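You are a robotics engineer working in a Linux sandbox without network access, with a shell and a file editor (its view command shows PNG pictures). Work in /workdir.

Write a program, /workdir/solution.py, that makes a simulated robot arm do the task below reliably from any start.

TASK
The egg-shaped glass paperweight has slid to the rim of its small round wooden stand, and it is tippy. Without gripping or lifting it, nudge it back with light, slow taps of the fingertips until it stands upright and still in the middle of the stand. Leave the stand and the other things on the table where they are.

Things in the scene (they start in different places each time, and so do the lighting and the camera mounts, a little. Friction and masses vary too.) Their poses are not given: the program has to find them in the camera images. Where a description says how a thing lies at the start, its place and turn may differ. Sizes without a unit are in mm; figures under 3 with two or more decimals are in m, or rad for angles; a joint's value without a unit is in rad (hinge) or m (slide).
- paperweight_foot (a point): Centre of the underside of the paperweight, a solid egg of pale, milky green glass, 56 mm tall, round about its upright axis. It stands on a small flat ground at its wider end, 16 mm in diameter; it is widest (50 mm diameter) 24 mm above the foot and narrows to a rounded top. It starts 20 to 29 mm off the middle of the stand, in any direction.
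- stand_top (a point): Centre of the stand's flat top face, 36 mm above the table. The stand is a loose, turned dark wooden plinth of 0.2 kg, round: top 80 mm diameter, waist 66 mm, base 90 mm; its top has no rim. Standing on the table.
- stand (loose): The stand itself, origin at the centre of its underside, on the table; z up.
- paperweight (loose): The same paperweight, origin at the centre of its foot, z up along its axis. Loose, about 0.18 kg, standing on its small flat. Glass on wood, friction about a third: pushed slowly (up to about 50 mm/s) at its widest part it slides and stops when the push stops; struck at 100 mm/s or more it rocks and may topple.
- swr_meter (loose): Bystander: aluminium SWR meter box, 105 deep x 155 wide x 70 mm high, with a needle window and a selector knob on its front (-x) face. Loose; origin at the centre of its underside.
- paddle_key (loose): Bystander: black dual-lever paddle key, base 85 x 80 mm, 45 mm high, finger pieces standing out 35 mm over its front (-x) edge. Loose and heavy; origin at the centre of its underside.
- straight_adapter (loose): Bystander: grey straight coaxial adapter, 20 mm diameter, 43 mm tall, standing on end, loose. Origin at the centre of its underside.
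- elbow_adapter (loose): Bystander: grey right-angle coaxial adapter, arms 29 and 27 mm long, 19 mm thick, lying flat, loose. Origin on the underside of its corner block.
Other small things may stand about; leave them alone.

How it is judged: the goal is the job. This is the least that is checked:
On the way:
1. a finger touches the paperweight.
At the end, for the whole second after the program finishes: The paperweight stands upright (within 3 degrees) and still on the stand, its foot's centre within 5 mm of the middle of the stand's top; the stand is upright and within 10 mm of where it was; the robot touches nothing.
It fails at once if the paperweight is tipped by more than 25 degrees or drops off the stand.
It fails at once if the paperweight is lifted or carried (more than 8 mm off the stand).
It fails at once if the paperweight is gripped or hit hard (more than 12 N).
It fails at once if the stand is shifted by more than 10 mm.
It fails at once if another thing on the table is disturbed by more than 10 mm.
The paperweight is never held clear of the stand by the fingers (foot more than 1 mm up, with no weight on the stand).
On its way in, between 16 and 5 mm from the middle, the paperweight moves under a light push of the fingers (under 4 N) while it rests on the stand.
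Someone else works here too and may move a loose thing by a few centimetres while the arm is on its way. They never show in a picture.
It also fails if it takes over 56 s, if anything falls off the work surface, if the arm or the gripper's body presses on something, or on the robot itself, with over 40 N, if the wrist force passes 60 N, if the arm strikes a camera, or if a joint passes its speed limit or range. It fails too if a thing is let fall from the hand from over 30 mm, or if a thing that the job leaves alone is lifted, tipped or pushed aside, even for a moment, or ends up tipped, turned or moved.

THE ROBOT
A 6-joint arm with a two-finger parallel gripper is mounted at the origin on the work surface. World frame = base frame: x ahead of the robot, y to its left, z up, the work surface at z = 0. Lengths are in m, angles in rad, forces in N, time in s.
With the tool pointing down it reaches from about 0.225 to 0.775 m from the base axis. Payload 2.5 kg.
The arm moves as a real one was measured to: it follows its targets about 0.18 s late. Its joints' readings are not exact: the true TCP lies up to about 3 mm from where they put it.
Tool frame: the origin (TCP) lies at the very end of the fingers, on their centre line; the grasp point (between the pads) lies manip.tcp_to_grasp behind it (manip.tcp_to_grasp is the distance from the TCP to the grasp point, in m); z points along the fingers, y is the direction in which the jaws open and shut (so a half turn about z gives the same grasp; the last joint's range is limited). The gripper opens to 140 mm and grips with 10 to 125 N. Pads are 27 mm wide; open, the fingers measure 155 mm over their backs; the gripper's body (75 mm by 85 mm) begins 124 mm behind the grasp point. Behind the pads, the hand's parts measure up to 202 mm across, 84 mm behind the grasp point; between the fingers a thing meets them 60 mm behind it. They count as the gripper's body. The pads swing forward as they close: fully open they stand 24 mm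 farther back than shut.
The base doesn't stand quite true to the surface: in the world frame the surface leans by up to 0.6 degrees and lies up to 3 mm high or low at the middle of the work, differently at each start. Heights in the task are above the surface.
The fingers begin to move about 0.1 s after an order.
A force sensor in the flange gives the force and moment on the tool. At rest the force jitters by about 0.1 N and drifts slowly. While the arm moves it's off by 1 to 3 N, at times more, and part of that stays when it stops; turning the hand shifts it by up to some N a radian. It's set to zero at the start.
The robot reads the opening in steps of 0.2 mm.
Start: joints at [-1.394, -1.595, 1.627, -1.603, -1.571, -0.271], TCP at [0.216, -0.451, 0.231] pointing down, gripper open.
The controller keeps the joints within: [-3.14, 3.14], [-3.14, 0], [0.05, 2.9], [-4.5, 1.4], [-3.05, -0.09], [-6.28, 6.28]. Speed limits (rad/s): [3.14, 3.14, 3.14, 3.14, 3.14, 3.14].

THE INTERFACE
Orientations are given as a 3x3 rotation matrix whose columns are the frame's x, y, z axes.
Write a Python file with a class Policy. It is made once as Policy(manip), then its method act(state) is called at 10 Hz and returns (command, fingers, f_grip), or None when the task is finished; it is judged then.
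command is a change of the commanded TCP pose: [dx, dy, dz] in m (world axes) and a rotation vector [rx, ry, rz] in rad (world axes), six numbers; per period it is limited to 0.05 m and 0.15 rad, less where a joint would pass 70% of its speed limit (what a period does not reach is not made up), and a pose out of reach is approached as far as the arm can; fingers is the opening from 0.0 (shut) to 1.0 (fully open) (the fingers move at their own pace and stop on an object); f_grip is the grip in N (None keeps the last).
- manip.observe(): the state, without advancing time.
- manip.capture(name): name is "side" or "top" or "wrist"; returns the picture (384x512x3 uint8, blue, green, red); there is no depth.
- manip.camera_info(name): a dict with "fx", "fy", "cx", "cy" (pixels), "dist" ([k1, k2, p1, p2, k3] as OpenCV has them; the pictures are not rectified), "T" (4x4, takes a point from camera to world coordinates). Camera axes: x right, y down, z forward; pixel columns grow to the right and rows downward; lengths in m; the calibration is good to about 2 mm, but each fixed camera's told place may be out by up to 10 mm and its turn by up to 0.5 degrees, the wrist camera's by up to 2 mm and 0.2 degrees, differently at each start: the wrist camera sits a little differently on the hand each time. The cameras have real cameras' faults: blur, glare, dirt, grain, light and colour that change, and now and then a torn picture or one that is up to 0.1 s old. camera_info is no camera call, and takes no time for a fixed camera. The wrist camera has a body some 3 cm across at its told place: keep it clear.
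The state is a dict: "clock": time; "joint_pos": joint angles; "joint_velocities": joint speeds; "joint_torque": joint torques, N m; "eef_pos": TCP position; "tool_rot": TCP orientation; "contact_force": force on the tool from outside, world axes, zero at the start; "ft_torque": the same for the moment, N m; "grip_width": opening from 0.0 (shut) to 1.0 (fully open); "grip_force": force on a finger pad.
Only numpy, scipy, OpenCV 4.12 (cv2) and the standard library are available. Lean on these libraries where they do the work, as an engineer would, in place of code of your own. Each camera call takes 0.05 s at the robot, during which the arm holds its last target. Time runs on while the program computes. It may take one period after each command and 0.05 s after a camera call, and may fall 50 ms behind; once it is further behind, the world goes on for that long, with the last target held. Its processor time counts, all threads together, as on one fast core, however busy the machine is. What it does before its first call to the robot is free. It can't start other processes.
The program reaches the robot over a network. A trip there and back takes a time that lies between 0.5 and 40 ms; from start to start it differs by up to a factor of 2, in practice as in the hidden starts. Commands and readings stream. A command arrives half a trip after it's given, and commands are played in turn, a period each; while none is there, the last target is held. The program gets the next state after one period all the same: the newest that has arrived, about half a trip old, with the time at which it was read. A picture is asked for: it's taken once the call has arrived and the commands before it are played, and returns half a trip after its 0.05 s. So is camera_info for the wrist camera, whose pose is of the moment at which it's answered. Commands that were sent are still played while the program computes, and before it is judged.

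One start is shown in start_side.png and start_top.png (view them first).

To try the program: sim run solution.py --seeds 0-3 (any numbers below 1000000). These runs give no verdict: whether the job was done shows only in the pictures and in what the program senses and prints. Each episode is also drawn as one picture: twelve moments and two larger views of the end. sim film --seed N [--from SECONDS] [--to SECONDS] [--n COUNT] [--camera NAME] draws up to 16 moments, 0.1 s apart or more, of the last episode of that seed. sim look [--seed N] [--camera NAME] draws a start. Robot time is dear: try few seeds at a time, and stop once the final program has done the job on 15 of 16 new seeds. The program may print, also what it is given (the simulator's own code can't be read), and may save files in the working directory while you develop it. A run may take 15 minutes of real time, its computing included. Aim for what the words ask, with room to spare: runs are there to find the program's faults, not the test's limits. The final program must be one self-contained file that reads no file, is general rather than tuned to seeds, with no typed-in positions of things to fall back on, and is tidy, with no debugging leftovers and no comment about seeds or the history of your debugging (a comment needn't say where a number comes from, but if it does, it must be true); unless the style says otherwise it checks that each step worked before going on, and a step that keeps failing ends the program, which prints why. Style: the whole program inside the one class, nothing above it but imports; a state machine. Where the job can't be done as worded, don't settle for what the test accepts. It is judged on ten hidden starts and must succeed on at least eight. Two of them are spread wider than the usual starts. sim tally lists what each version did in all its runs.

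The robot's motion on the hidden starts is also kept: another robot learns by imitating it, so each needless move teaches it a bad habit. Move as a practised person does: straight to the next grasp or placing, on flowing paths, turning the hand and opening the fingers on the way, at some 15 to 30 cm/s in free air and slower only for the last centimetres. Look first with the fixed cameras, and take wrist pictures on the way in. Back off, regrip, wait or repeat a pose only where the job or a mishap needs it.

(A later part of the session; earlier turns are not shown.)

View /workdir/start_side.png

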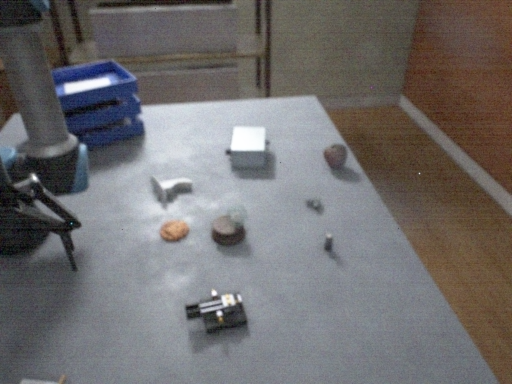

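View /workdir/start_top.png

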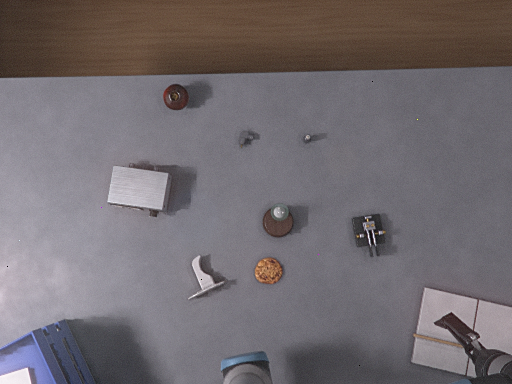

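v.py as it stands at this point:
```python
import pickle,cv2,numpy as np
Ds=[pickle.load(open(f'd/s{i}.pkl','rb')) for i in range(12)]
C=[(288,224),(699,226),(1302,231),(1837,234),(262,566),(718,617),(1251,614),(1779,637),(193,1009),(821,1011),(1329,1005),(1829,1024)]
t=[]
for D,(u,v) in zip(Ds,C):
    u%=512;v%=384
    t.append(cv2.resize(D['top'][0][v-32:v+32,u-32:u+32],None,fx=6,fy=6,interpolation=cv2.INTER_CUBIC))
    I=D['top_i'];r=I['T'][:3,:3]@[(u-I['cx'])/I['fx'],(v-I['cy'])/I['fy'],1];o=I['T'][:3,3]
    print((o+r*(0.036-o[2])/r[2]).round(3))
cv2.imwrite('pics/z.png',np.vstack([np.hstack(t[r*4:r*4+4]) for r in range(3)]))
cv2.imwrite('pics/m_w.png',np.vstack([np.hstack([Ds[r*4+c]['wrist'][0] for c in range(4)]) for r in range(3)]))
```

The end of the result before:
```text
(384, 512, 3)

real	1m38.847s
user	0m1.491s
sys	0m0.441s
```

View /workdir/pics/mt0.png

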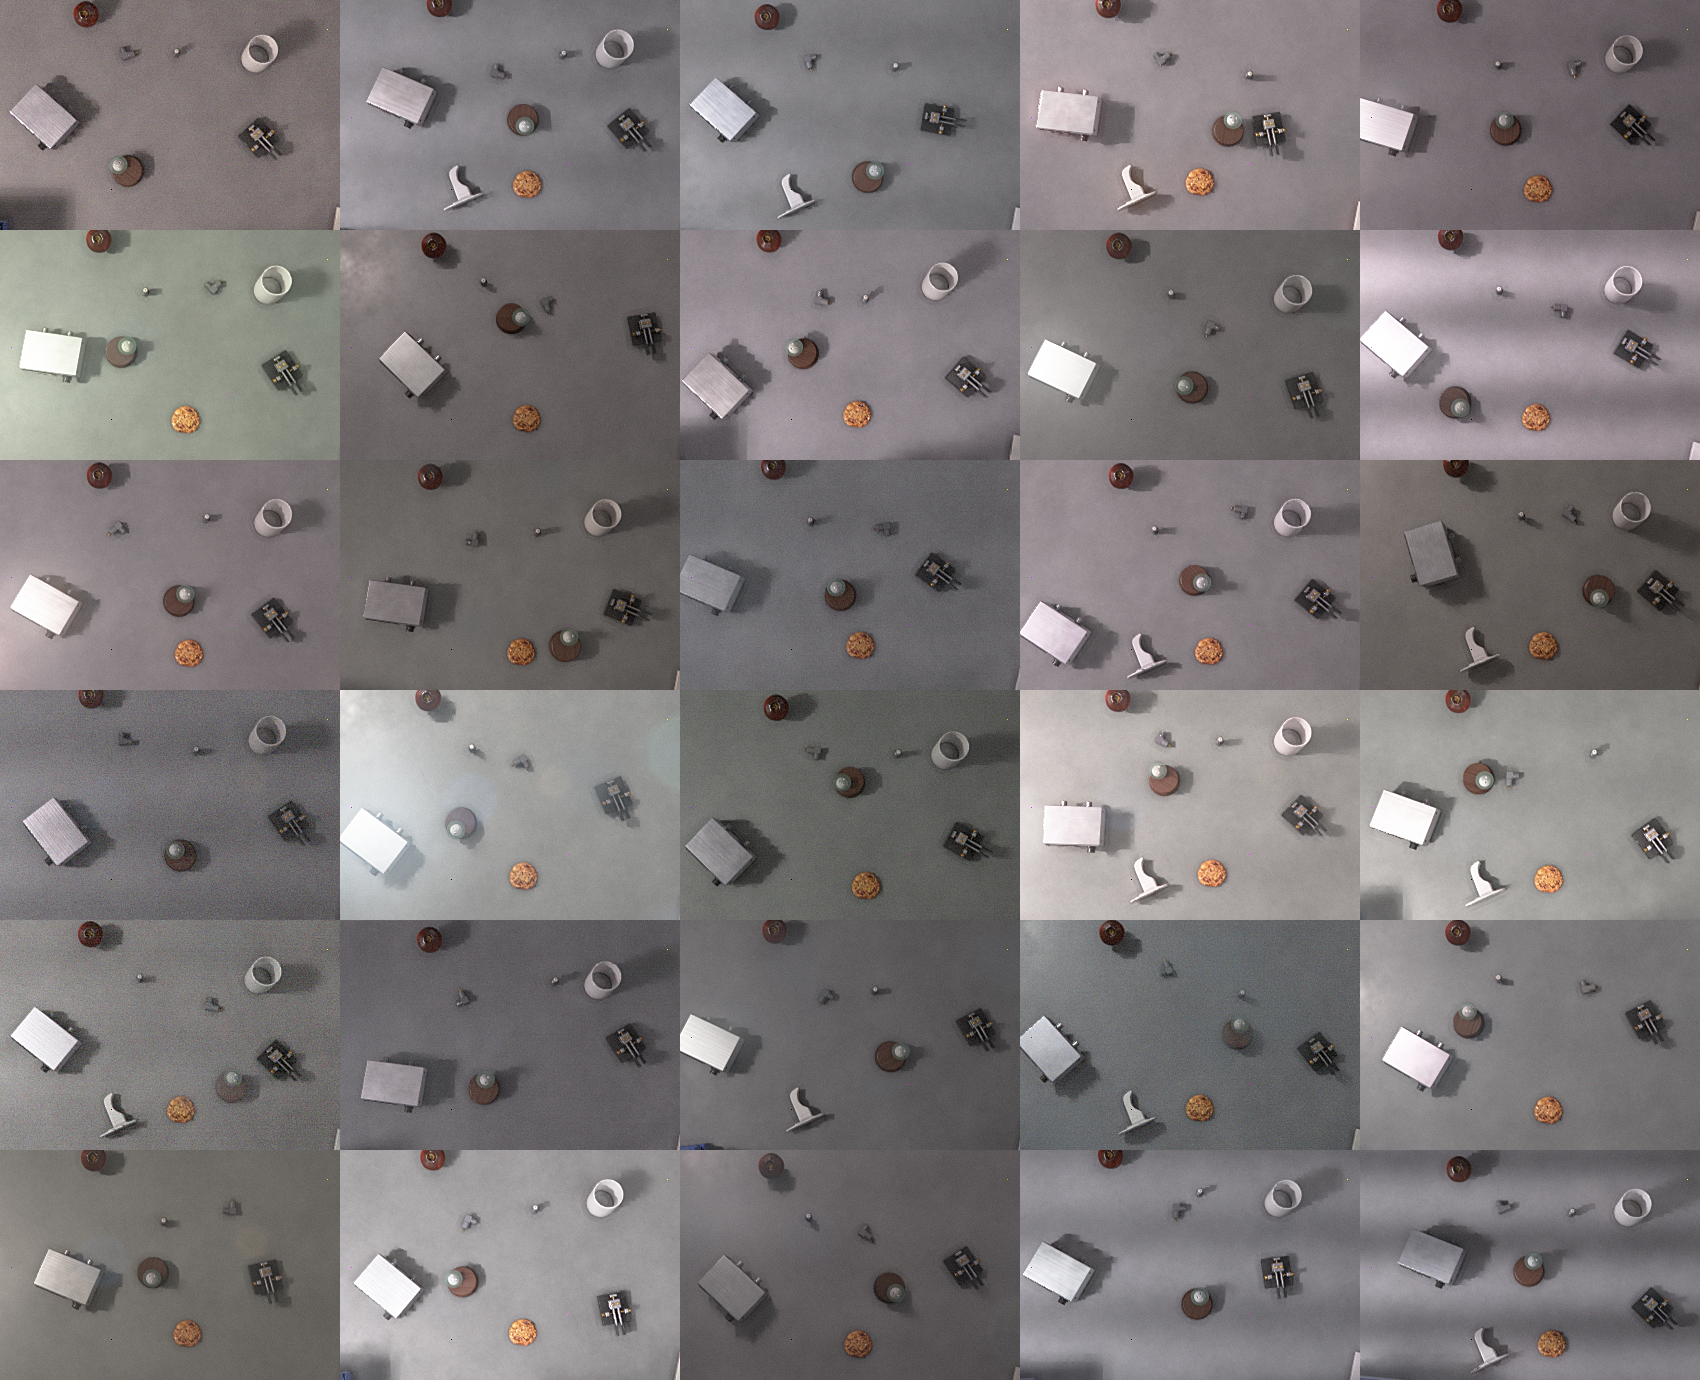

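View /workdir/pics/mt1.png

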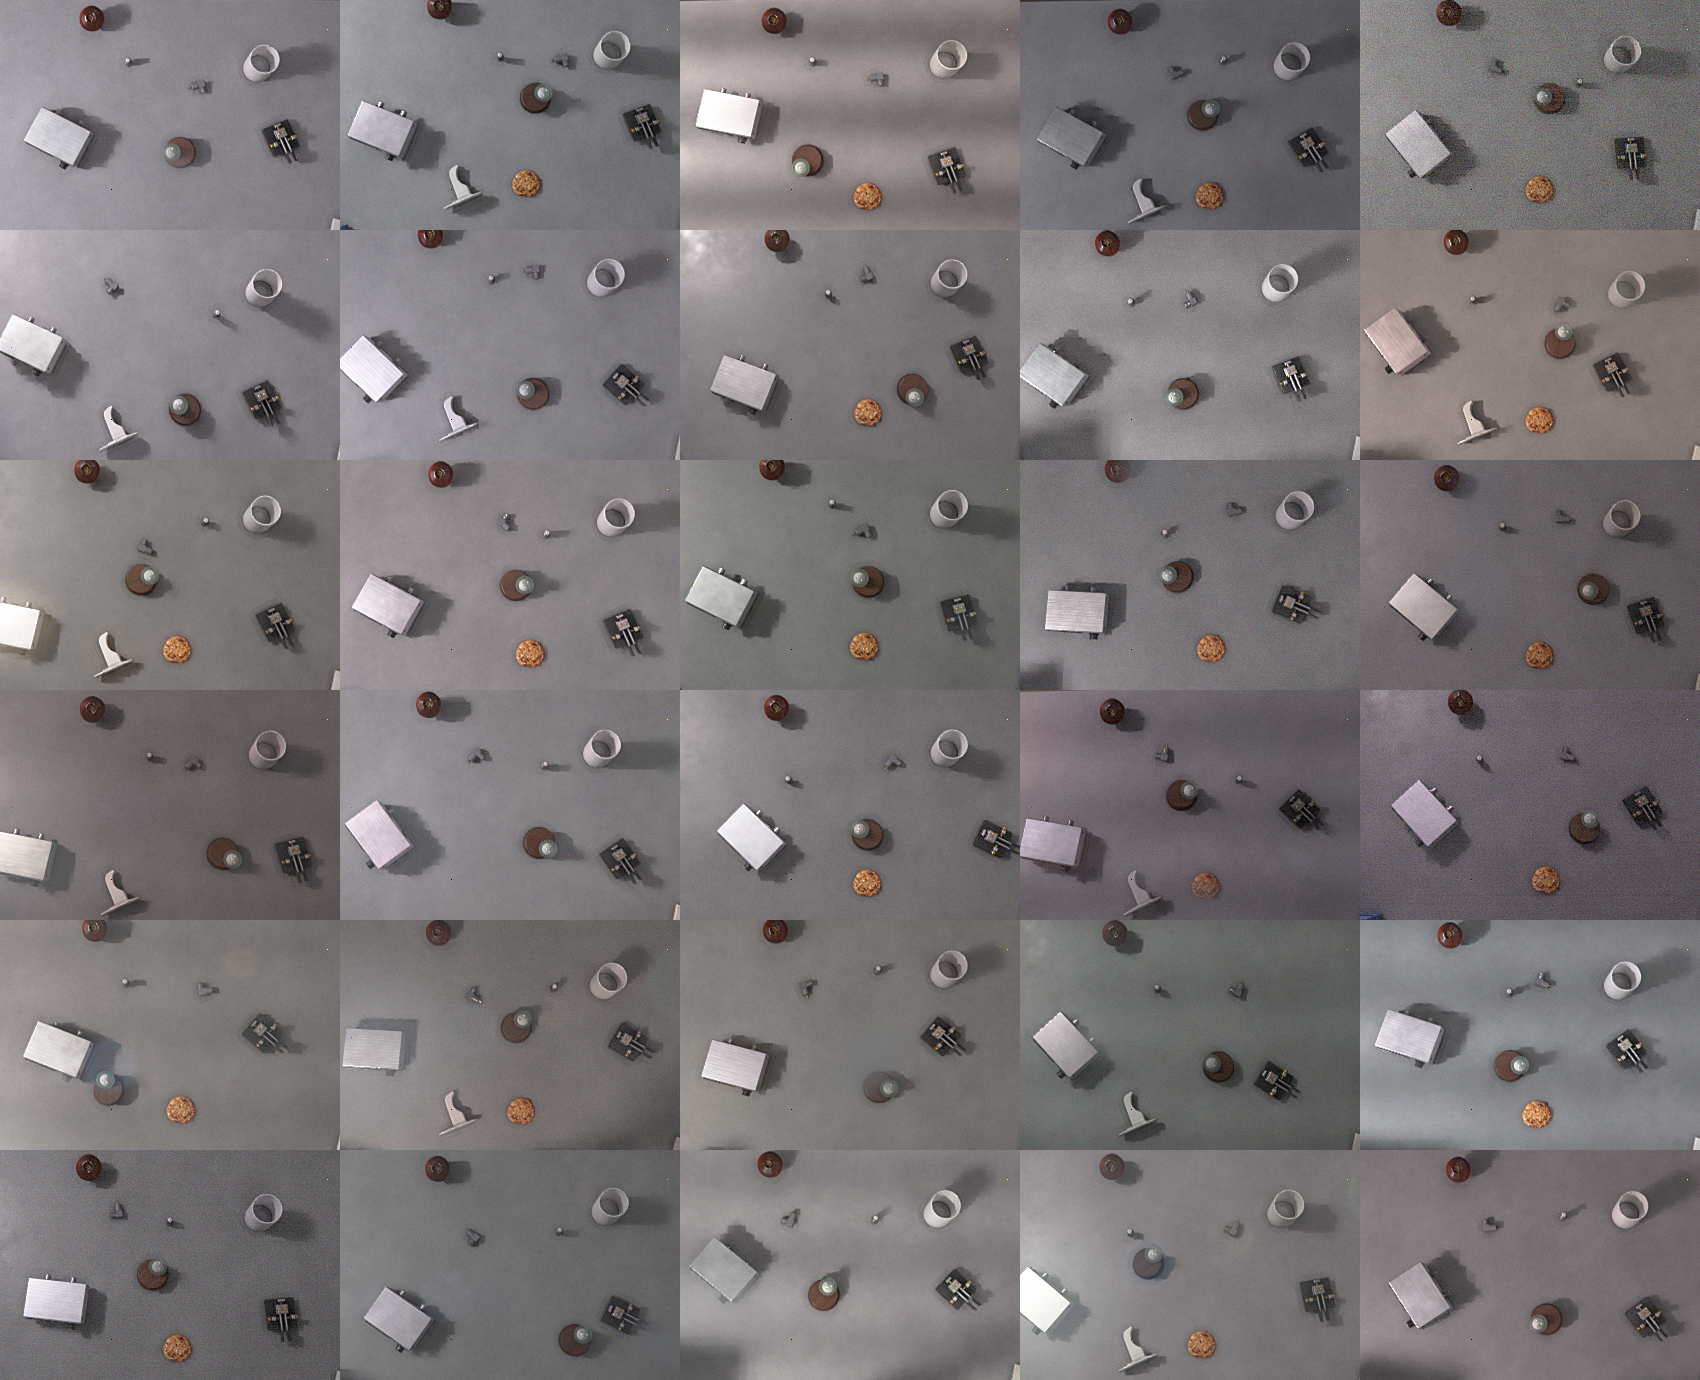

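```bash
cd /workdir; cat > topdet.py <<'E'
import numpy as np, cv2
def project(cam,P):
    T=cam['T']; p=(P-T[:3,3])@T[:3,:3]
    q=p[...,:2]/p[...,2:]
    q=q*(1+cam['dist'][0]*(q*q).sum(-1,keepdims=True))
    return (q*[cam['fx'],cam['fy']]+[cam['cx'],cam['cy']]).astype(np.float32)
RES=0.003
xs=np.arange(0.22,0.88,RES); ys=np.arange(-0.48,0.48,RES)
G=np.stack(np.meshgrid(xs,ys,indexing='ij')+[np.full((len(xs),len(ys)),0.04)],-1) if 0 else np.stack([*np.meshgrid(xs,ys,indexing='ij'),np.full((len(xs),len(ys)),0.04)],-1)
def feats(img):
    f=np.log(cv2.GaussianBlur(img.astype(np.float32),(0,0),0.7)+8)
    return np.dstack([f.mean(2),4*(f[...,2]-f[...,1])])
k=np.arange(-19,20)*RES
X,Y=np.meshgrid(k,k,indexing='ij')
def tmpl(o):
    t=np.zeros(X.shape+(2,),np.float32)
    t[np.hypot(X,Y)<0.043]=(-0.5,1.0)
    r=np.hypot(X-o[0],Y-o[1])
    t[r<0.025]=(-0.15,-0.5); t[r<0.016]=(0.35,-0.1)
    return cv2.GaussianBlur(t,(0,0),0.8)
OFF=[0.026*np.array([np.cos(a),np.sin(a)]) for a in np.arange(12)*np.pi/6]
TM=[tmpl(o) for o in OFF]
def detect(img,cam):
    uv=project(cam,G)
    F=cv2.remap(feats(img),uv,None,cv2.INTER_LINEAR,borderMode=cv2.BORDER_REPLICATE)
    S=np.array([cv2.matchTemplate(F,t,cv2.TM_CCOEFF_NORMED) for t in TM])
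    a,i,j=np.unravel_index(S.argmax(),S.shape)
    M=S.max(0); s=M[i,j]; M[max(i-15,0):i+15,max(j-15,0):j+15]=0
    c=G[i+19,j+19,:2]
    return c,c+OFF[a],s,M.max()
if __name__=='__main__':
    import pickle,time
    Ds=[pickle.load(open(f'd/s{i}.pkl','rb')) for i in range(12)]
    L=[(D['top'][0],D['top_i']) for D in Ds]+[(cv2.imread(f'tops/t{s}.png'),Ds[0]['top_i']) for s in range(100,160)]
    cv2.setNumThreads(1)
    for n,(im,cam) in enumerate(L):
        t=time.process_time();c,e,s,s2=detect(im,cam);print(n,c.round(3),round(float(s),2),round(float(s2),2),round(time.process_time()-t,3))
E
python3 topdet.py
```

```text
0 [ 0.556 -0.09 ] 0.89 0.62 0.077
1 [0.55  0.207] 0.8 0.62 0.072
2 [ 0.544 -0.06 ] 0.91 0.46 0.071
3 [ 0.508 -0.117] 0.8 0.44 0.073
4 [0.67 0.  ] 0.91 0.63 0.072
5 [0.526 0.141] 0.74 0.63 0.073
6 [0.544 0.072] 0.84 0.62 0.074
7 [0.472 0.048] 0.94 0.42 0.073
8 [0.502 0.159] 0.87 0.62 0.073
9 [ 0.508 -0.144] 0.84 0.53 0.073
10 [ 0.499 -0.15 ] 0.88 0.44 0.073
11 [ 0.454 -0.081] 0.9 0.44 0.072
12 [0.46  0.102] 0.86 0.41 0.072
13 [ 0.601 -0.045] 0.84 0.62 0.074
14 [ 0.442 -0.06 ] 0.91 0.44 0.074
15 [ 0.571 -0.12 ] 0.88 0.64 0.072
16 [0.571 0.054] 0.9 0.63 0.073
17 [0.592 0.12 ] 0.81 0.63 0.072
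18 [ 0.688 -0.021] 0.91 0.63 0.072
19 [0.592 0.117] 0.9 0.62 0.072
20 [ 0.496 -0.021] 0.87 0.44 0.071
21 [0.46  0.192] 0.76 0.63 0.072
22 [ 0.538 -0.042] 0.91 0.63 0.072
23 [ 0.418 -0.162] 0.93 0.63 0.071
24 [0.556 0.012] 0.92 0.62 0.07
25 [ 0.601 -0.027] 0.87 0.62 0.07
26 [ 0.568 -0.204] 0.89 0.62 0.07
27 [ 0.469 -0.042] 0.78 0.39 0.07
28 [0.565 0.12 ] 0.66 0.62 0.069
29 [ 0.676 -0.018] 0.9 0.62 0.069
30 [0.685 0.057] 0.88 0.63 0.07
31 [0.691 0.129] 0.84 0.63 0.07
32 [ 0.466 -0.183] 0.7 0.62 0.07
33 [0.466 0.054] 0.89 0.46 0.071
34 [ 0.55  -0.129] 0.91 0.49 0.071
35 [ 0.616 -0.153] 0.75 0.62 0.071
36 [0.652 0.156] 0.82 0.62 0.07
37 [0.595 0.033] 0.79 0.6 0.071
38 [0.565 0.117] 0.88 0.63 0.071
39 [ 0.547 -0.12 ] 0.89 0.62 0.072
40 [ 0.502 -0.03 ] 0.89 0.43 0.071
41 [ 0.598 -0.012] 0.91 0.61 0.071
42 [ 0.508 -0.042] 0.86 0.45 0.072
43 [ 0.658 -0.087] 0.92 0.63 0.072
44 [0.484 0.099] 0.87 0.63 0.071
45 [ 0.613 -0.051] 0.91 0.63 0.072
46 [ 0.655 -0.072] 0.79 0.6 0.073
47 [ 0.433 -0.057] 0.87 0.43 0.073
48 [ 0.475 -0.078] 0.92 0.43 0.073
49 [ 0.49  -0.186] 0.87 0.62 0.072
50 [0.481 0.006] 0.88 0.42 0.072
51 [ 0.619 -0.099] 0.85 0.62 0.072
52 [0.598 0.066] 0.91 0.63 0.072
53 [ 0.583 -0.03 ] 0.94 0.63 0.072
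54 [ 0.592 -0.066] 0.93 0.62 0.072
55 [0.61  0.018] 0.88 0.61 0.072
56 [ 0.568 -0.198] 0.75 0.64 0.072
57 [ 0.475 -0.159] 0.94 0.51 0.072
58 [ 0.505 -0.093] 0.95 0.5 0.073
59 [ 0.529 -0.063] 0.91 0.61 0.072
60 [0.64  0.009] 0.91 0.69 0.072
61 [ 0.547 -0.165] 0.81 0.61 0.072
62 [0.46  0.159] 0.72 0.6 0.073
63 [ 0.634 -0.036] 0.89 0.61 0.072
64 [ 0.466 -0.093] 0.75 0.47 0.071
65 [ 0.52  -0.096] 0.9 0.39 0.071
66 [0.526 0.042] 0.93 0.61 0.071
67 [0.586 0.033] 0.9 0.62 0.071
68 [ 0.406 -0.189] 0.93 0.48 0.071
69 [0.529 0.06 ] 0.93 0.45 0.071
70 [0.619 0.102] 0.73 0.63 0.071
71 [ 0.463 -0.057] 0.92 0.46 0.071
```

```bash
cd /workdir; sed '/^if __name__/,$d' topdet.py > probe2.py; cat >> probe2.py <<'E'
import pickle
from scipy.spatial.transform import Rotation as Rot
class Policy:
    def __init__(s,m): s.m=m; s.g=None; s.log=[]; s.pics=[]
    def act(s,st):
        s.st=st
        if s.g is None: s.g=s.run()
        r=next(s.g,None)
        s.log.append((st,r))
        if r is None:
            f='/workdir/d/w_%d.pkl'%s.id; pickle.dump(dict(log=s.log,pics=s.pics,c=s.c,e=s.e,top=s.top),open(f,'wb')); print(f)
        return r
    def snap(s,tag):
        im=s.m.capture('wrist'); s.pics.append((tag,im,s.m.camera_info('wrist'),s.m.observe()))
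    def move(s,p,yaw,n):
        dp=p-s.p; dy=yaw-s.yaw; u=np.linspace(0,1,n+1); w=np.diff(u*u*(3-2*u))
        for k in w: yield (np.r_[dp*k,0,0,dy*k],0.0,20)
        s.p=p; s.yaw=yaw
    def wait(s,n):
        for _ in range(n): yield (np.zeros(6),0.0,20)
    def run(s):
        im=s.m.capture('top'); cam=s.m.camera_info('top'); s.top=(im,cam); s.id=int(im.sum())%100000
        s.c,s.e,_,_=detect(im,cam)
        d=s.c-s.e; d/=np.linalg.norm(d)
        s.p=s.st['eef_pos'].copy(); R=s.st['tool_rot']; s.yaw=np.arctan2(R[1,0],R[0,0])
        yaw=s.yaw+(np.arctan2(d[1],d[0])-s.yaw+np.pi)%(2*np.pi)-np.pi
        yield from s.move(np.r_[s.e-d*0.055,0.17],yaw,34)
        yield from s.wait(4); s.snap('high')
        yield from s.move(np.r_[s.e-d*0.05,0.11],yaw,6)
        yield from s.wait(4); s.snap('mid'); s.snap('mid')
        yield from s.move(np.r_[s.e-d*0.065,0.11],yaw,3)
        yield from s.move(np.r_[s.e-d*0.065,0.058],yaw,8)
        yield from s.wait(4); s.snap('low'); s.snap('low')
        s.pics.append(('side',s.m.capture('side'),s.m.camera_info('side'),s.m.observe()))
        s.pics.append(('top',s.m.capture('top'),s.m.camera_info('top'),s.m.observe()))
E
sim run probe2.py --seeds 0-3
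```

```text
seed 0: ran (8.57 s, 0.08 s of it while the program computed)
  peaks (forces smoothed over 0.04 s; joint_speed as a share of its limit): {'wrist_N': 0.68, 'joint_speed': 0.13}
  printed:
    /workdir/d/w_4999.pkl
seed 1: ran (8.39 s, 0.08 s of it while the program computed)
  peaks (forces smoothed over 0.04 s; joint_speed as a share of its limit): {'wrist_N': 0.68, 'joint_speed': 0.48}
  printed:
    /workdir/d/w_43235.pkl
seed 2: ran (8.34 s, 0.08 s of it while the program computed)
  peaks (forces smoothed over 0.04 s; joint_speed as a share of its limit): {'wrist_N': 0.68, 'joint_speed': 0.17}
  printed:
    /workdir/d/w_30490.pkl
seed 3: ran (8.6 s, 0.08 s of it while the program computed)
  peaks (forces smoothed over 0.04 s; joint_speed as a share of its limit): {'wrist_N': 0.67, 'joint_speed': 0.22}
  printed:
    /workdir/d/w_42820.pkl
seed 0 drawn, picture: /workdir/pics/film_16_0.png
seed 1 drawn, picture: /workdir/pics/film_16_1.png
seed 2 drawn, picture: /workdir/pics/film_16_2.png
seed 3 drawn, picture: /workdir/pics/film_16_3.png
4 run
```

```bash
cd /workdir; mv d/w_4999.pkl d/w0.pkl; mv d/w_43235.pkl d/w1.pkl; mv d/w_30490.pkl d/w2.pkl; mv d/w_42820.pkl d/w3.pkl
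cat > v.py <<'E'
import pickle,cv2,numpy as np
from topdet import project
rows=[];Z=[]
for i in range(4):
    D=pickle.load(open(f'd/w{i}.pkl','rb'));P=D['pics']
    rows.append(np.hstack([P[k][1] for k in (1,3,5,6)]))
    z=[]
    for k in (0,1,3):
        u,v=project(P[k][2],np.r_[D['c'],0.04]).astype(int)
        z.append(cv2.resize(P[k][1][v-60:v+70,u-65:u+65],None,fx=3.5,fy=3.5,interpolation=cv2.INTER_CUBIC))
    Z.append(np.vstack(z))
cv2.imwrite('pics/a.png',np.vstack(rows));cv2.imwrite('pics/z.png',np.hstack(Z))
np.set_printoptions(precision=4,suppress=True,linewidth=200)
p=D['log'][0][0]['eef_pos'].copy()
for st,r in D['log']:
    print(round(st['clock'],3),st['eef_pos'],(p-st['eef_pos'])*1000,st['contact_force'].round(2),st['grip_width'])
    if r: p=p+r[0][:3]
E
python3 v.py
```

View /workdir/pics/a.png

View /workdir/pics/z.png

View /workdir/pics/film_16_0.png

```text
0.0 [ 0.2165 -0.4507  0.2312] [0. 0. 0.] [0. 0. 0.] 0.9996
0.258 [ 0.2165 -0.4507  0.2312] [ 0.7316  1.0457 -0.1498] [ 0.02  0.08 -0.01] 0.9996
0.358 [ 0.2167 -0.4504  0.2312] [ 2.6793  3.8255 -0.5658] [ 0.1  -0.76 -0.62] 0.9146000000000001
0.458 [ 0.2177 -0.4491  0.2309] [ 5.2524  7.4655 -1.0724] [-0.59 -0.82 -0.68] 0.7361
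0.558 [ 0.2197 -0.4461  0.2305] [ 7.9317 11.298  -1.6336] [-0.24 -1.48 -0.13] 0.5576
0.658 [ 0.223  -0.4414  0.2298] [10.5209 15.0073 -2.1695] [-0.46 -0.55 -0.66] 0.3791
0.758 [ 0.2276 -0.4351  0.2289] [12.9454 18.5288 -2.7119] [-0.86 -0.86 -1.12] 0.2006
0.858 [ 0.2333 -0.427   0.2277] [15.1738 21.78   -3.2044] [-0.35 -0.19 -1.1 ] 0.022099999999999998
0.958 [ 0.2401 -0.4174  0.2263] [17.2123 24.7685 -3.6546] [-0.1  -0.39 -0.75] 0.0
1.058 [ 0.2479 -0.4064  0.2247] [19.0456 27.4899 -4.0645] [-0.06 -0.41 -1.58] 0.0
1.158 [ 0.2566 -0.3941  0.2229] [20.6967 29.9388 -4.4312] [ 0.01 -0.62 -1.15] 0.0
1.258 [ 0.2661 -0.3807  0.2209] [22.1435 32.1131 -4.7587] [-0.28 -1.15 -1.08] 0.0
1.358 [ 0.2764 -0.3662  0.2188] [23.4086 34.0254 -5.0407] [-0.38 -1.5  -0.2 ] 0.0
1.458 [ 0.2873 -0.3508  0.2165] [24.4828 35.6604 -5.2772] [ 0.27 -1.24 -0.62] 0.0
1.558 [ 0.2987 -0.3347  0.2141] [25.3653 37.0202 -5.4743] [-0.65 -0.99 -0.99] 0.0
1.658 [ 0.3106 -0.3179  0.2116] [26.0653 38.1107 -5.6247] [-0.45  0.16 -0.29] 0.0
1.758 [ 0.3228 -0.3006  0.209 ] [26.5875 38.9355 -5.7364] [ 0.12 -1.01  0.29] 0.0
1.858 [ 0.3353 -0.2828  0.2064] [26.9264 39.4818 -5.8028] [ 0.04 -1.68 -0.65] 0.0
1.958 [ 0.348  -0.2648  0.2037] [27.0826 39.7476 -5.8323] [ 0.99 -1.99 -1.29] 0.0
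2.058 [ 0.3608 -0.2467  0.2011] [27.0366 39.7716 -5.8773] [-0.41 -0.04 -0.58] 0.0
2.158 [ 0.3736 -0.2285  0.1984] [26.8519 39.4617 -5.7864] [-0.49 -0.9  -0.47] 0.0
2.258 [ 0.3863 -0.2104  0.1957] [26.4687 38.8994 -5.6736] [ 1.06 -0.73 -1.18] 0.0
2.358 [ 0.3988 -0.1926  0.1931] [25.8979 38.0637 -5.5794] [ 0.55 -0.68 -1.42] 0.0
2.458 [ 0.4111 -0.1751  0.1905] [25.1428 36.9348 -5.4215] [-0.18 -0.89 -0.01] 0.0
2.558 [ 0.423 -0.158  0.188] [24.1883 35.5269 -5.2292] [-0.26 -0.61 -0.31] 0.0
2.658 [ 0.4345 -0.1416  0.1856] [23.0578 33.8305 -4.9877] [ 0.44 -1.05 -1.6 ] 0.0
2.758 [ 0.4455 -0.1259  0.1833] [21.7279 31.8555 -4.7122] [ 0.15 -0.7   0.16] 0.0
2.858 [ 0.4558 -0.1111  0.1811] [20.2098 29.5922 -4.3838] [ 0.46 -1.26 -0.57] 0.0
2.958 [ 0.4655 -0.0972  0.1791] [18.4976 27.0491 -4.0144] [ 0.98 -1.11 -1.11] 0.0
3.058 [ 0.4743 -0.0845  0.1772] [16.5983 24.222  -3.6001] [-0.37 -1.04 -1.05] 0.0
3.158 [ 0.4823 -0.073   0.1755] [14.4979 21.1168 -3.1384] [-0.25 -0.85 -1.27] 0.0
3.258 [ 0.4894 -0.0629  0.174 ] [12.2019 17.7425 -2.6336] [ 0.61 -1.18 -0.84] 0.0
3.358 [ 0.4954 -0.0542  0.1727] [ 9.715  14.0891 -2.0925] [ 0.56 -1.62 -1.06] 0.0
3.458 [ 0.5002 -0.0472  0.1717] [ 7.0291 10.1654 -1.4965] [ 0.06 -0.86 -0.75] 0.0
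3.558 [ 0.5039 -0.042   0.1709] [ 4.1477  5.9724 -0.8803] [-0.11 -0.41 -0.51] 0.0
3.658 [ 0.5062 -0.0386  0.1704] [ 1.8284  2.6157 -0.3884] [-0.15 -1.15 -0.76] 0.0
3.758 [ 0.5073 -0.037   0.1701] [ 0.6836  0.9544 -0.1217] [ 0.04 -0.61 -0.71] 0.0
3.858 [ 0.5078 -0.0363  0.17  ] [ 0.2419  0.3211 -0.0292] [-0.6  -0.59 -0.85] 0.0
3.958 [ 0.5079 -0.0361  0.17  ] [ 0.0862  0.1116 -0.0005] [ 0.12 -0.69 -0.79] 0.0
4.192 [ 0.508 -0.036  0.17 ] [-0.0017 -0.3592 -4.4256] [-0.14 -0.42 -0.6 ] 0.0
4.292 [ 0.5081 -0.0362  0.1687] [ -0.0891  -1.1152 -14.2817] [ 0.38 -0.77  0.01] 0.0
4.392 [ 0.5082 -0.0366  0.1637] [ -0.209   -1.8955 -23.6959] [-0.46 -1.37  0.34] 0.0
4.492 [ 0.5083 -0.0374  0.154 ] [ -0.2854  -2.2734 -28.4838] [ 0.1  -0.65  0.63] 0.0
4.592 [ 0.5083 -0.0385  0.1413] [ -0.2915  -2.1453 -26.8966] [ 1.04 -1.35  0.27] 0.0
4.692 [ 0.5082 -0.0395  0.1285] [ -0.2009  -1.4828 -18.4915] [ 0.67 -0.94 -0.41] 0.0
4.792 [ 0.508  -0.0403  0.1186] [-0.0174 -0.7148 -8.5544] [ 0.59 -0.91 -0.87] 0.0
4.892 [ 0.5079 -0.0407  0.1131] [ 0.0903 -0.2915 -3.1188] [ 0.27 -0.27 -1.06] 0.0
4.992 [ 0.508  -0.0409  0.1111] [ 0.0459 -0.1043 -1.074 ] [-0.63 -0.92 -1.22] 0.0
5.092 [ 0.508  -0.041   0.1104] [ 0.0208 -0.0387 -0.3581] [ 0.67 -1.19 -0.68] 0.0
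5.45 [ 0.508 -0.041  0.11 ] [-0.0005  3.839  -0.0028] [ 0.71 -0.85 -0.68] 0.0
5.55 [ 0.508  -0.0398  0.11  ] [-0.0052  9.9537  0.0108] [ 0.91 -1.51 -1.08] 0.0
5.65 [ 0.508  -0.0362  0.11  ] [-0.0188 10.174   0.0097] [ 1.02 -1.03 -0.67] 0.0
5.75 [ 0.508  -0.0313  0.11  ] [-0.0267  5.32   -2.2212] [ 0.84 -0.79 -0.04] 0.0
5.85 [ 0.5081 -0.0281  0.1094] [-0.0658  2.0545 -7.4926] [ 0.44 -0.88 -0.71] 0.0
5.95 [ 0.5081 -0.0267  0.1067] [ -0.1082   0.7368 -13.195 ] [ 0.74 -1.06 -0.44] 0.0
6.05 [ 0.5081 -0.0263  0.1015] [ -0.1447   0.2818 -17.4576] [ 0.11 -0.7   0.47] 0.0
6.15 [ 0.5082 -0.0261  0.0939] [ -0.1645   0.127  -19.4782] [ 0.27 -0.9  -0.01] 0.0
6.25 [ 0.5081 -0.0261  0.0851] [ -0.1462   0.0714 -18.9983] [ 0.22 -1.04  0.13] 0.0
6.35 [ 0.5081 -0.026   0.0762] [ -0.1105   0.0411 -15.9565] [-0.05  0.03 -1.34] 0.0
6.45 [ 0.508  -0.026   0.0683] [ -0.0378   0.0171 -10.2945] [ 0.17 -1.11 -0.37] 0.0
6.55 [ 0.508  -0.026   0.0627] [ 0.0446 -0.0099 -4.6526] [-0.01 -0.68 -0.84] 0.0
6.65 [ 0.5079 -0.026   0.0597] [ 0.0663 -0.0171 -1.696 ] [ 0.48 -0.28 -0.14] 0.0
6.75 [ 0.508  -0.026   0.0586] [ 0.0391 -0.0082 -0.5773] [ 0.51 -0.36 -0.05] 0.0
6.85 [ 0.508  -0.026   0.0582] [ 0.0155 -0.0066 -0.1901] [-0.15 -0.79 -0.32] 0.0
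```

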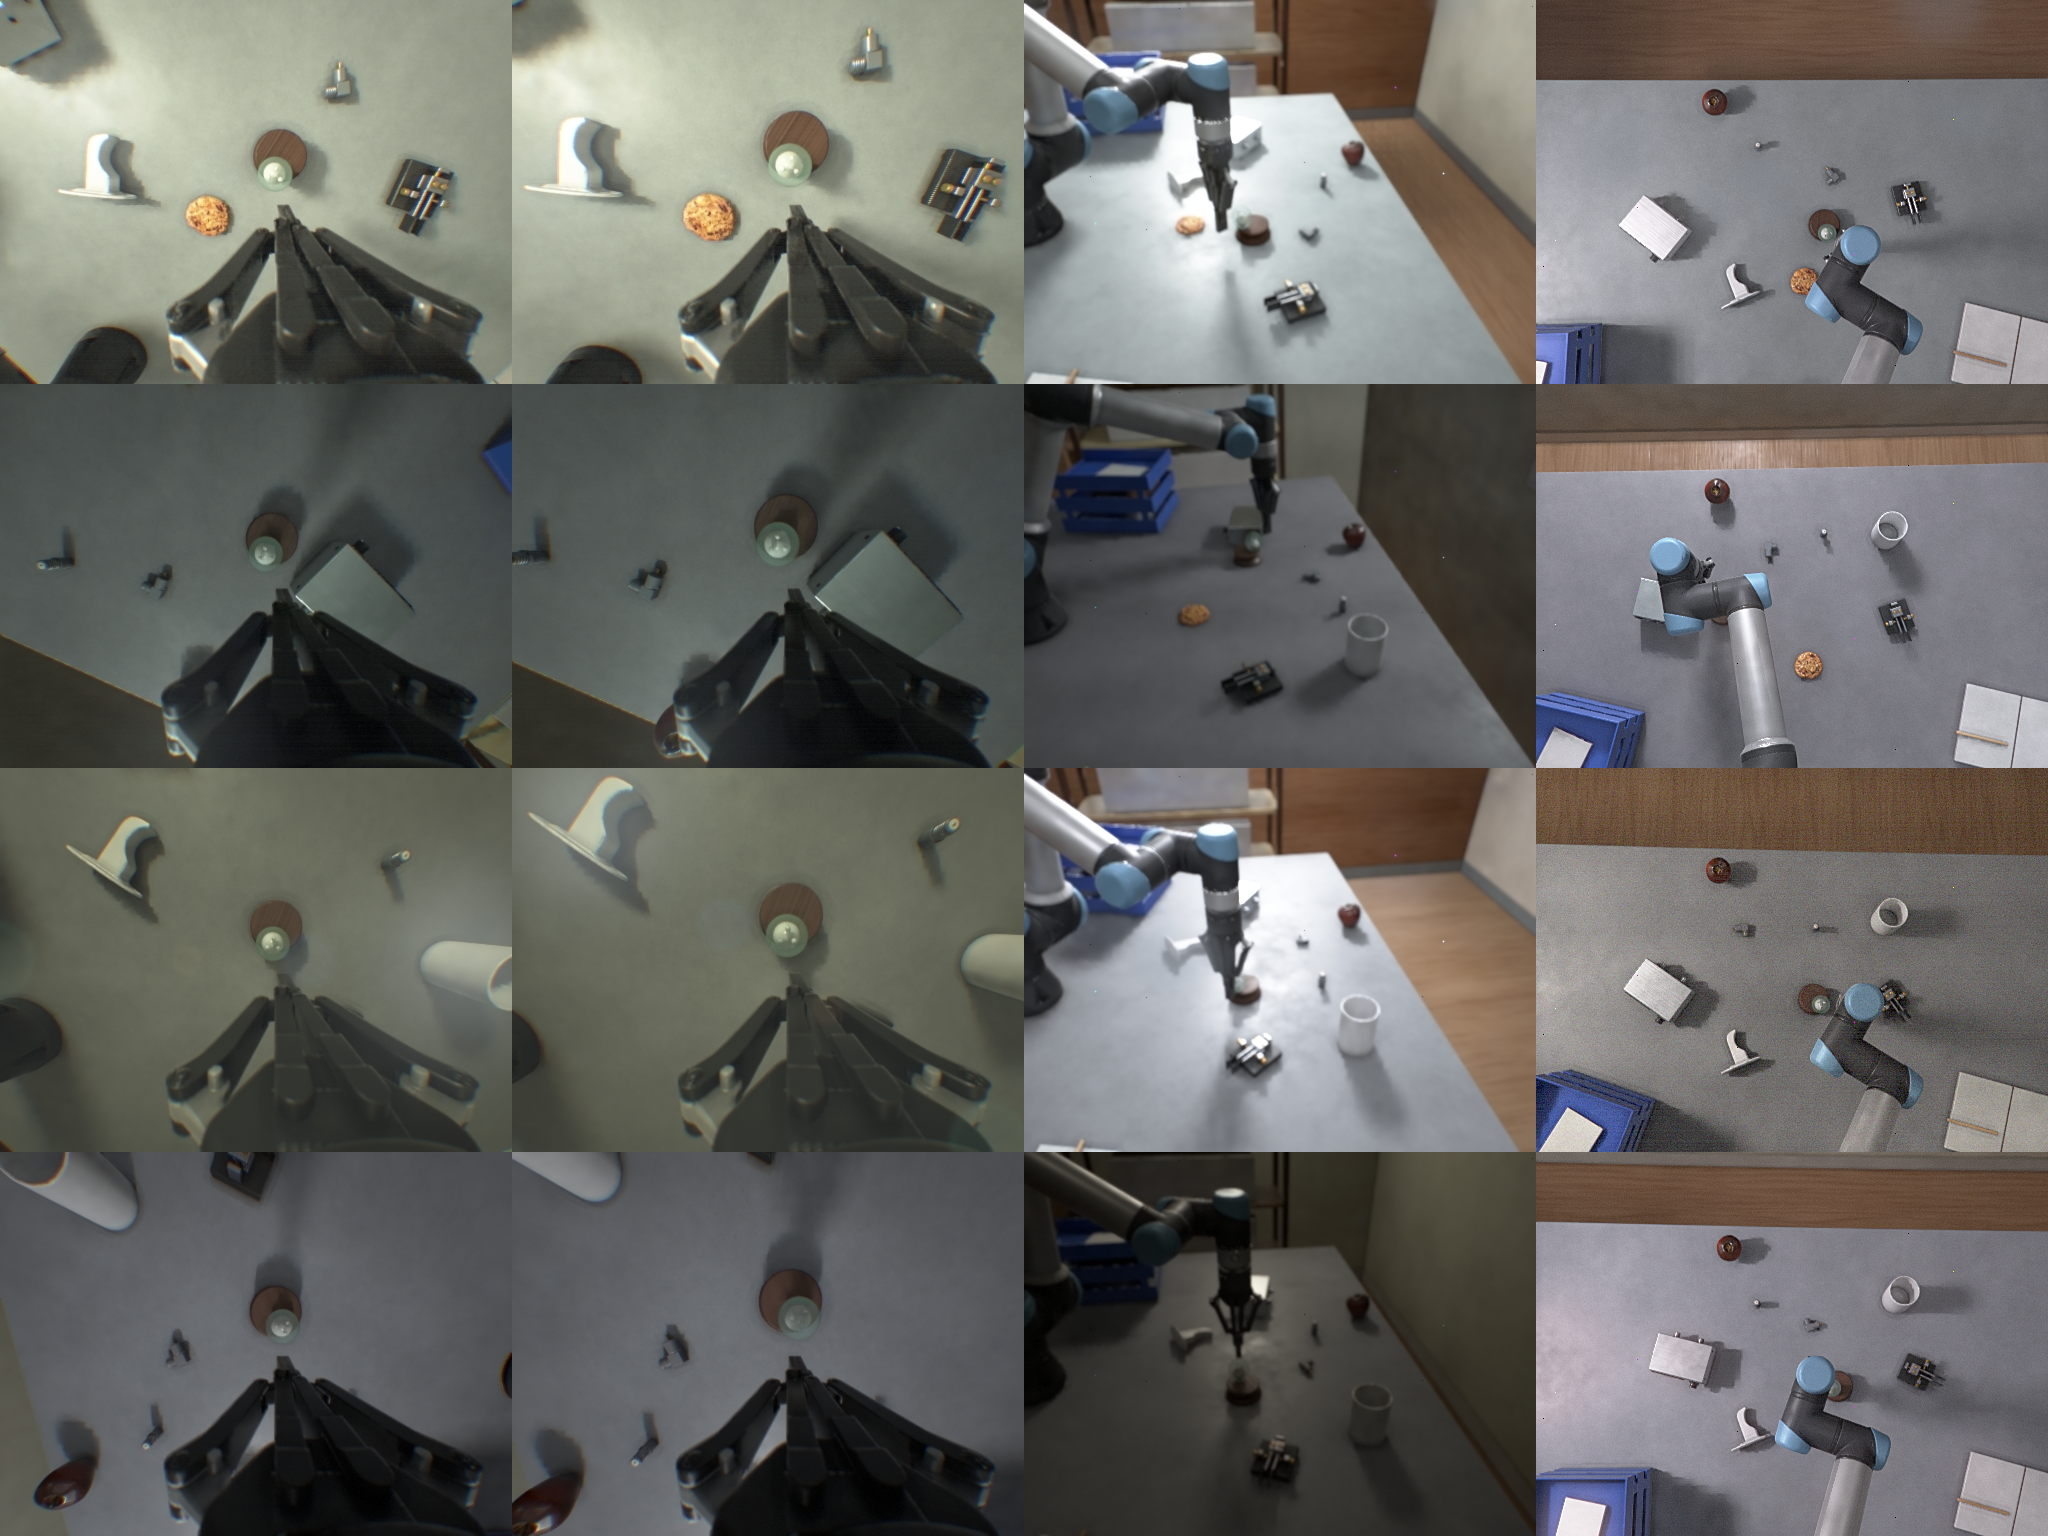

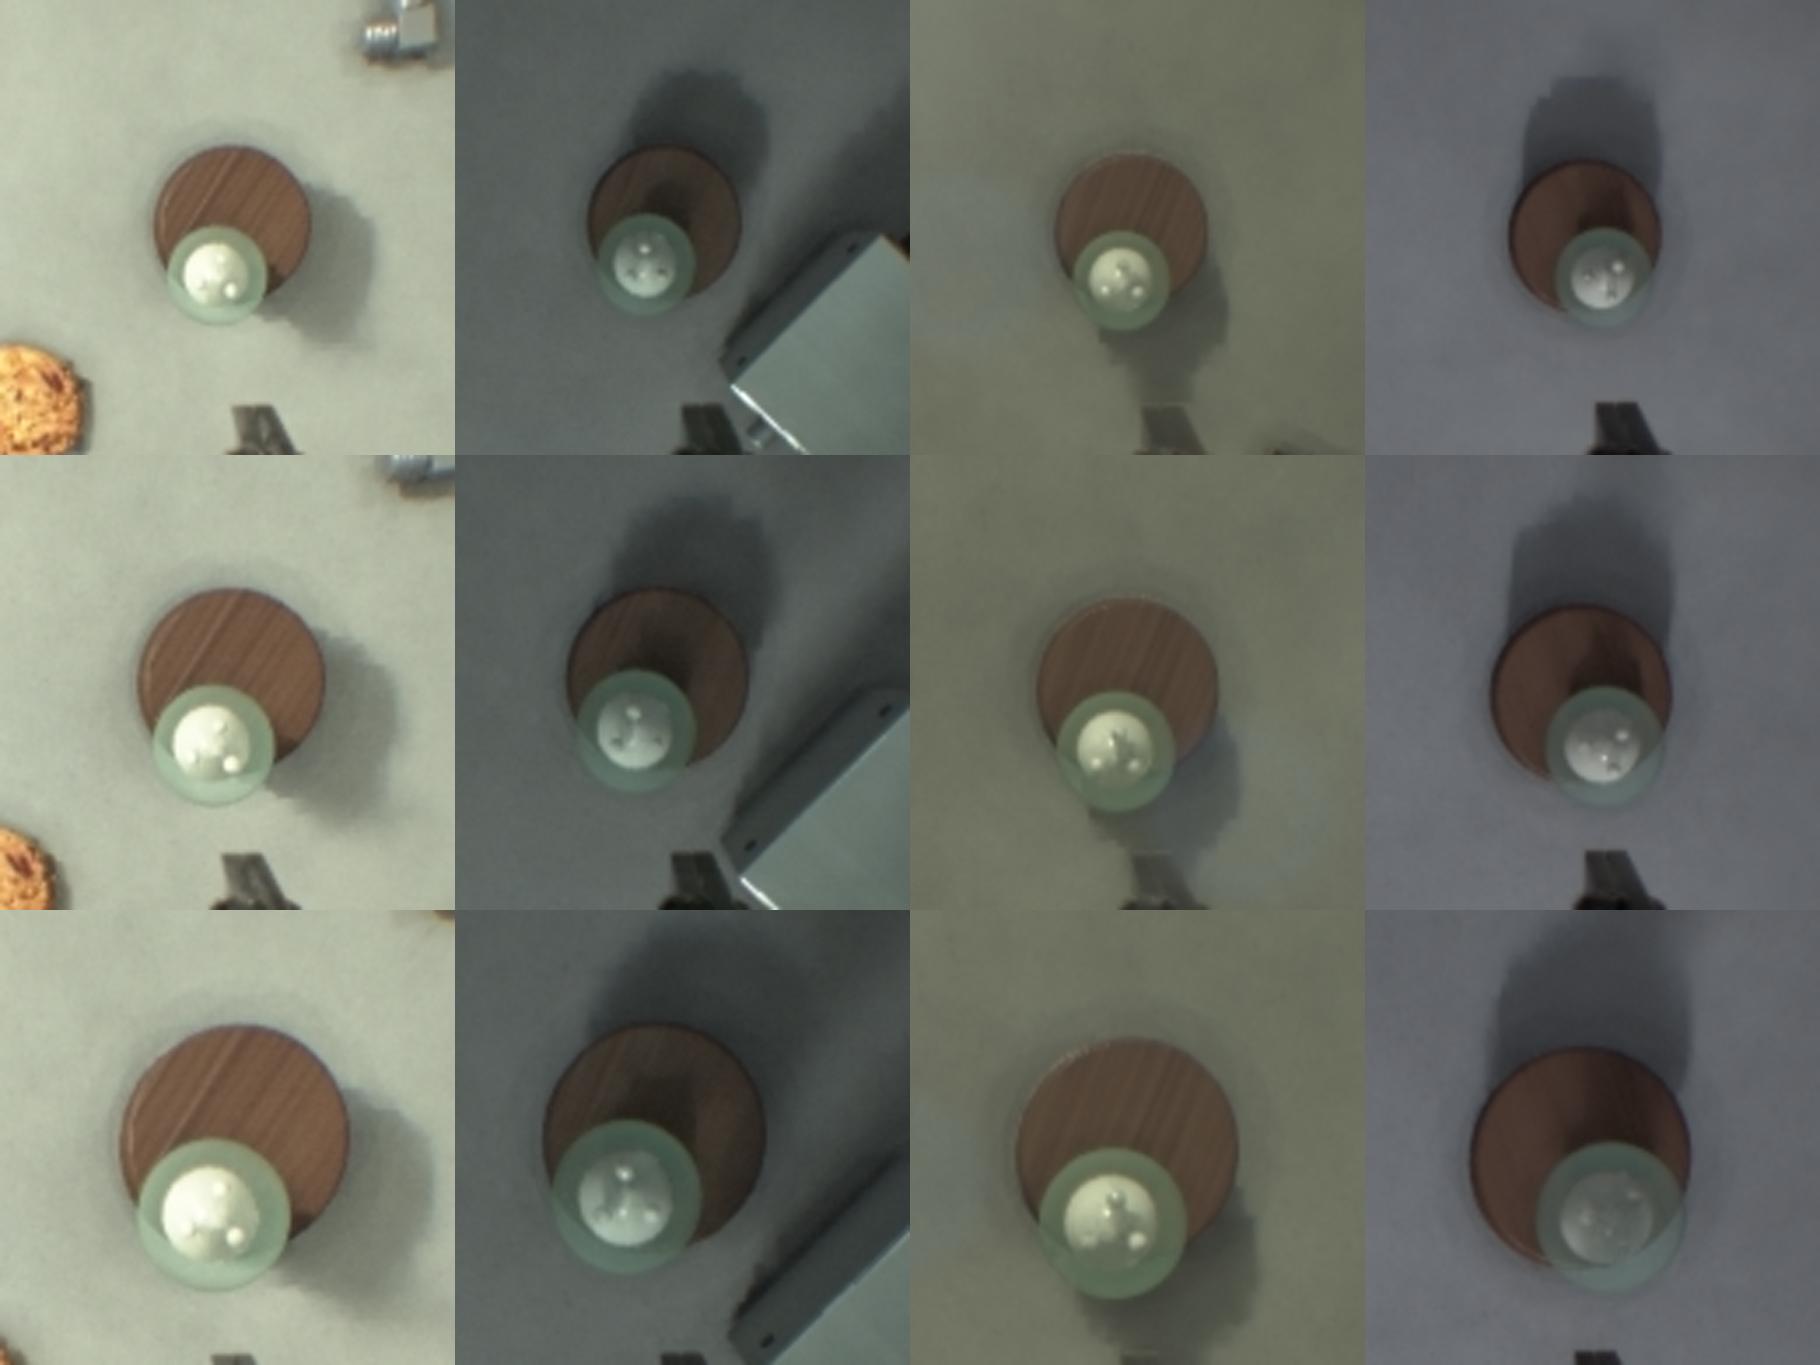

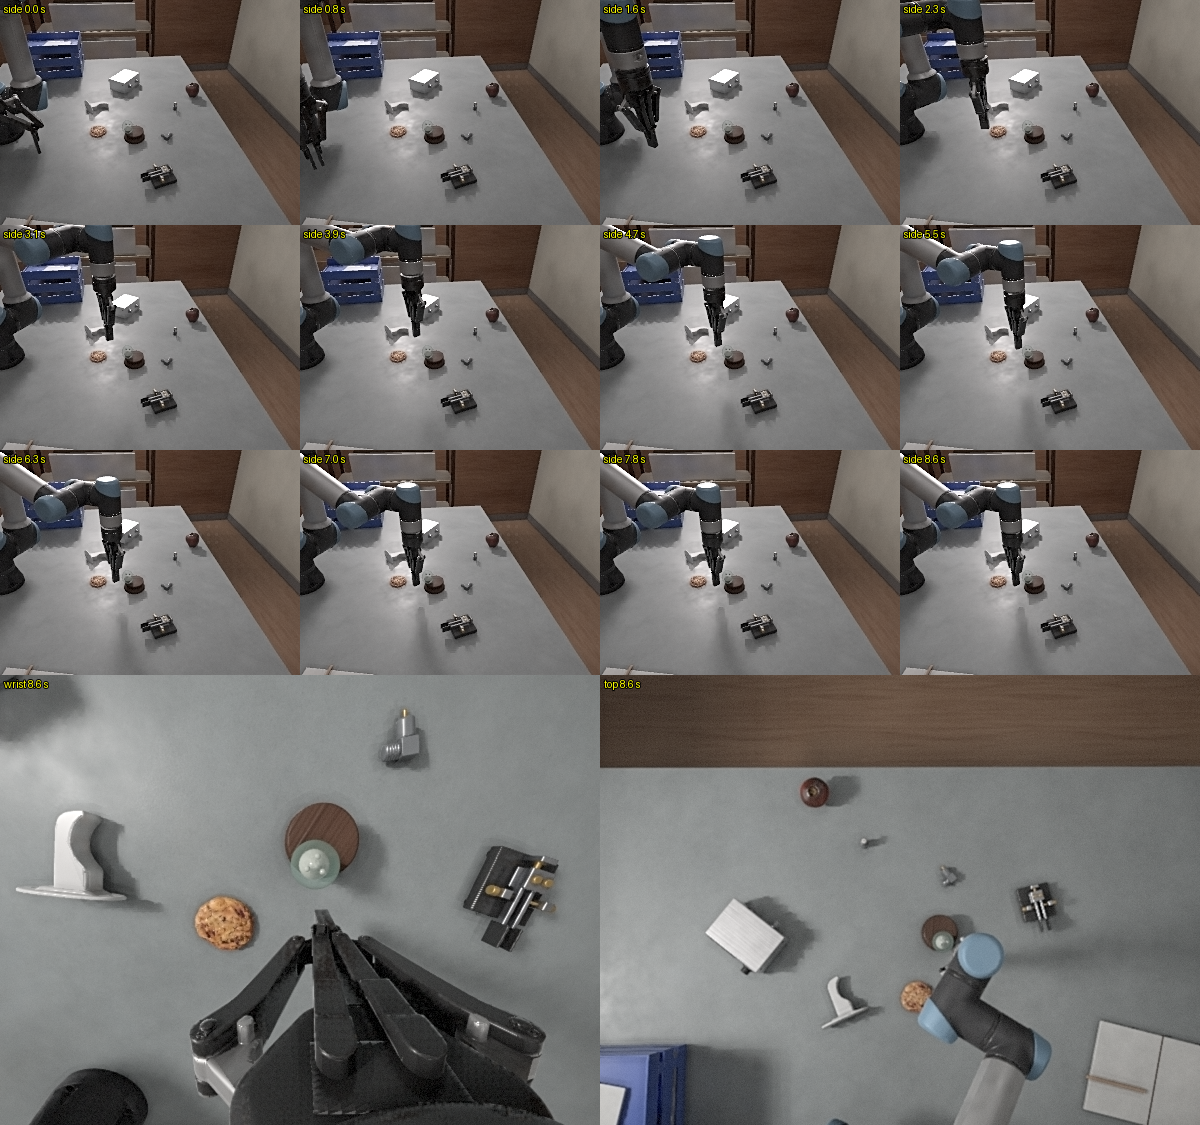

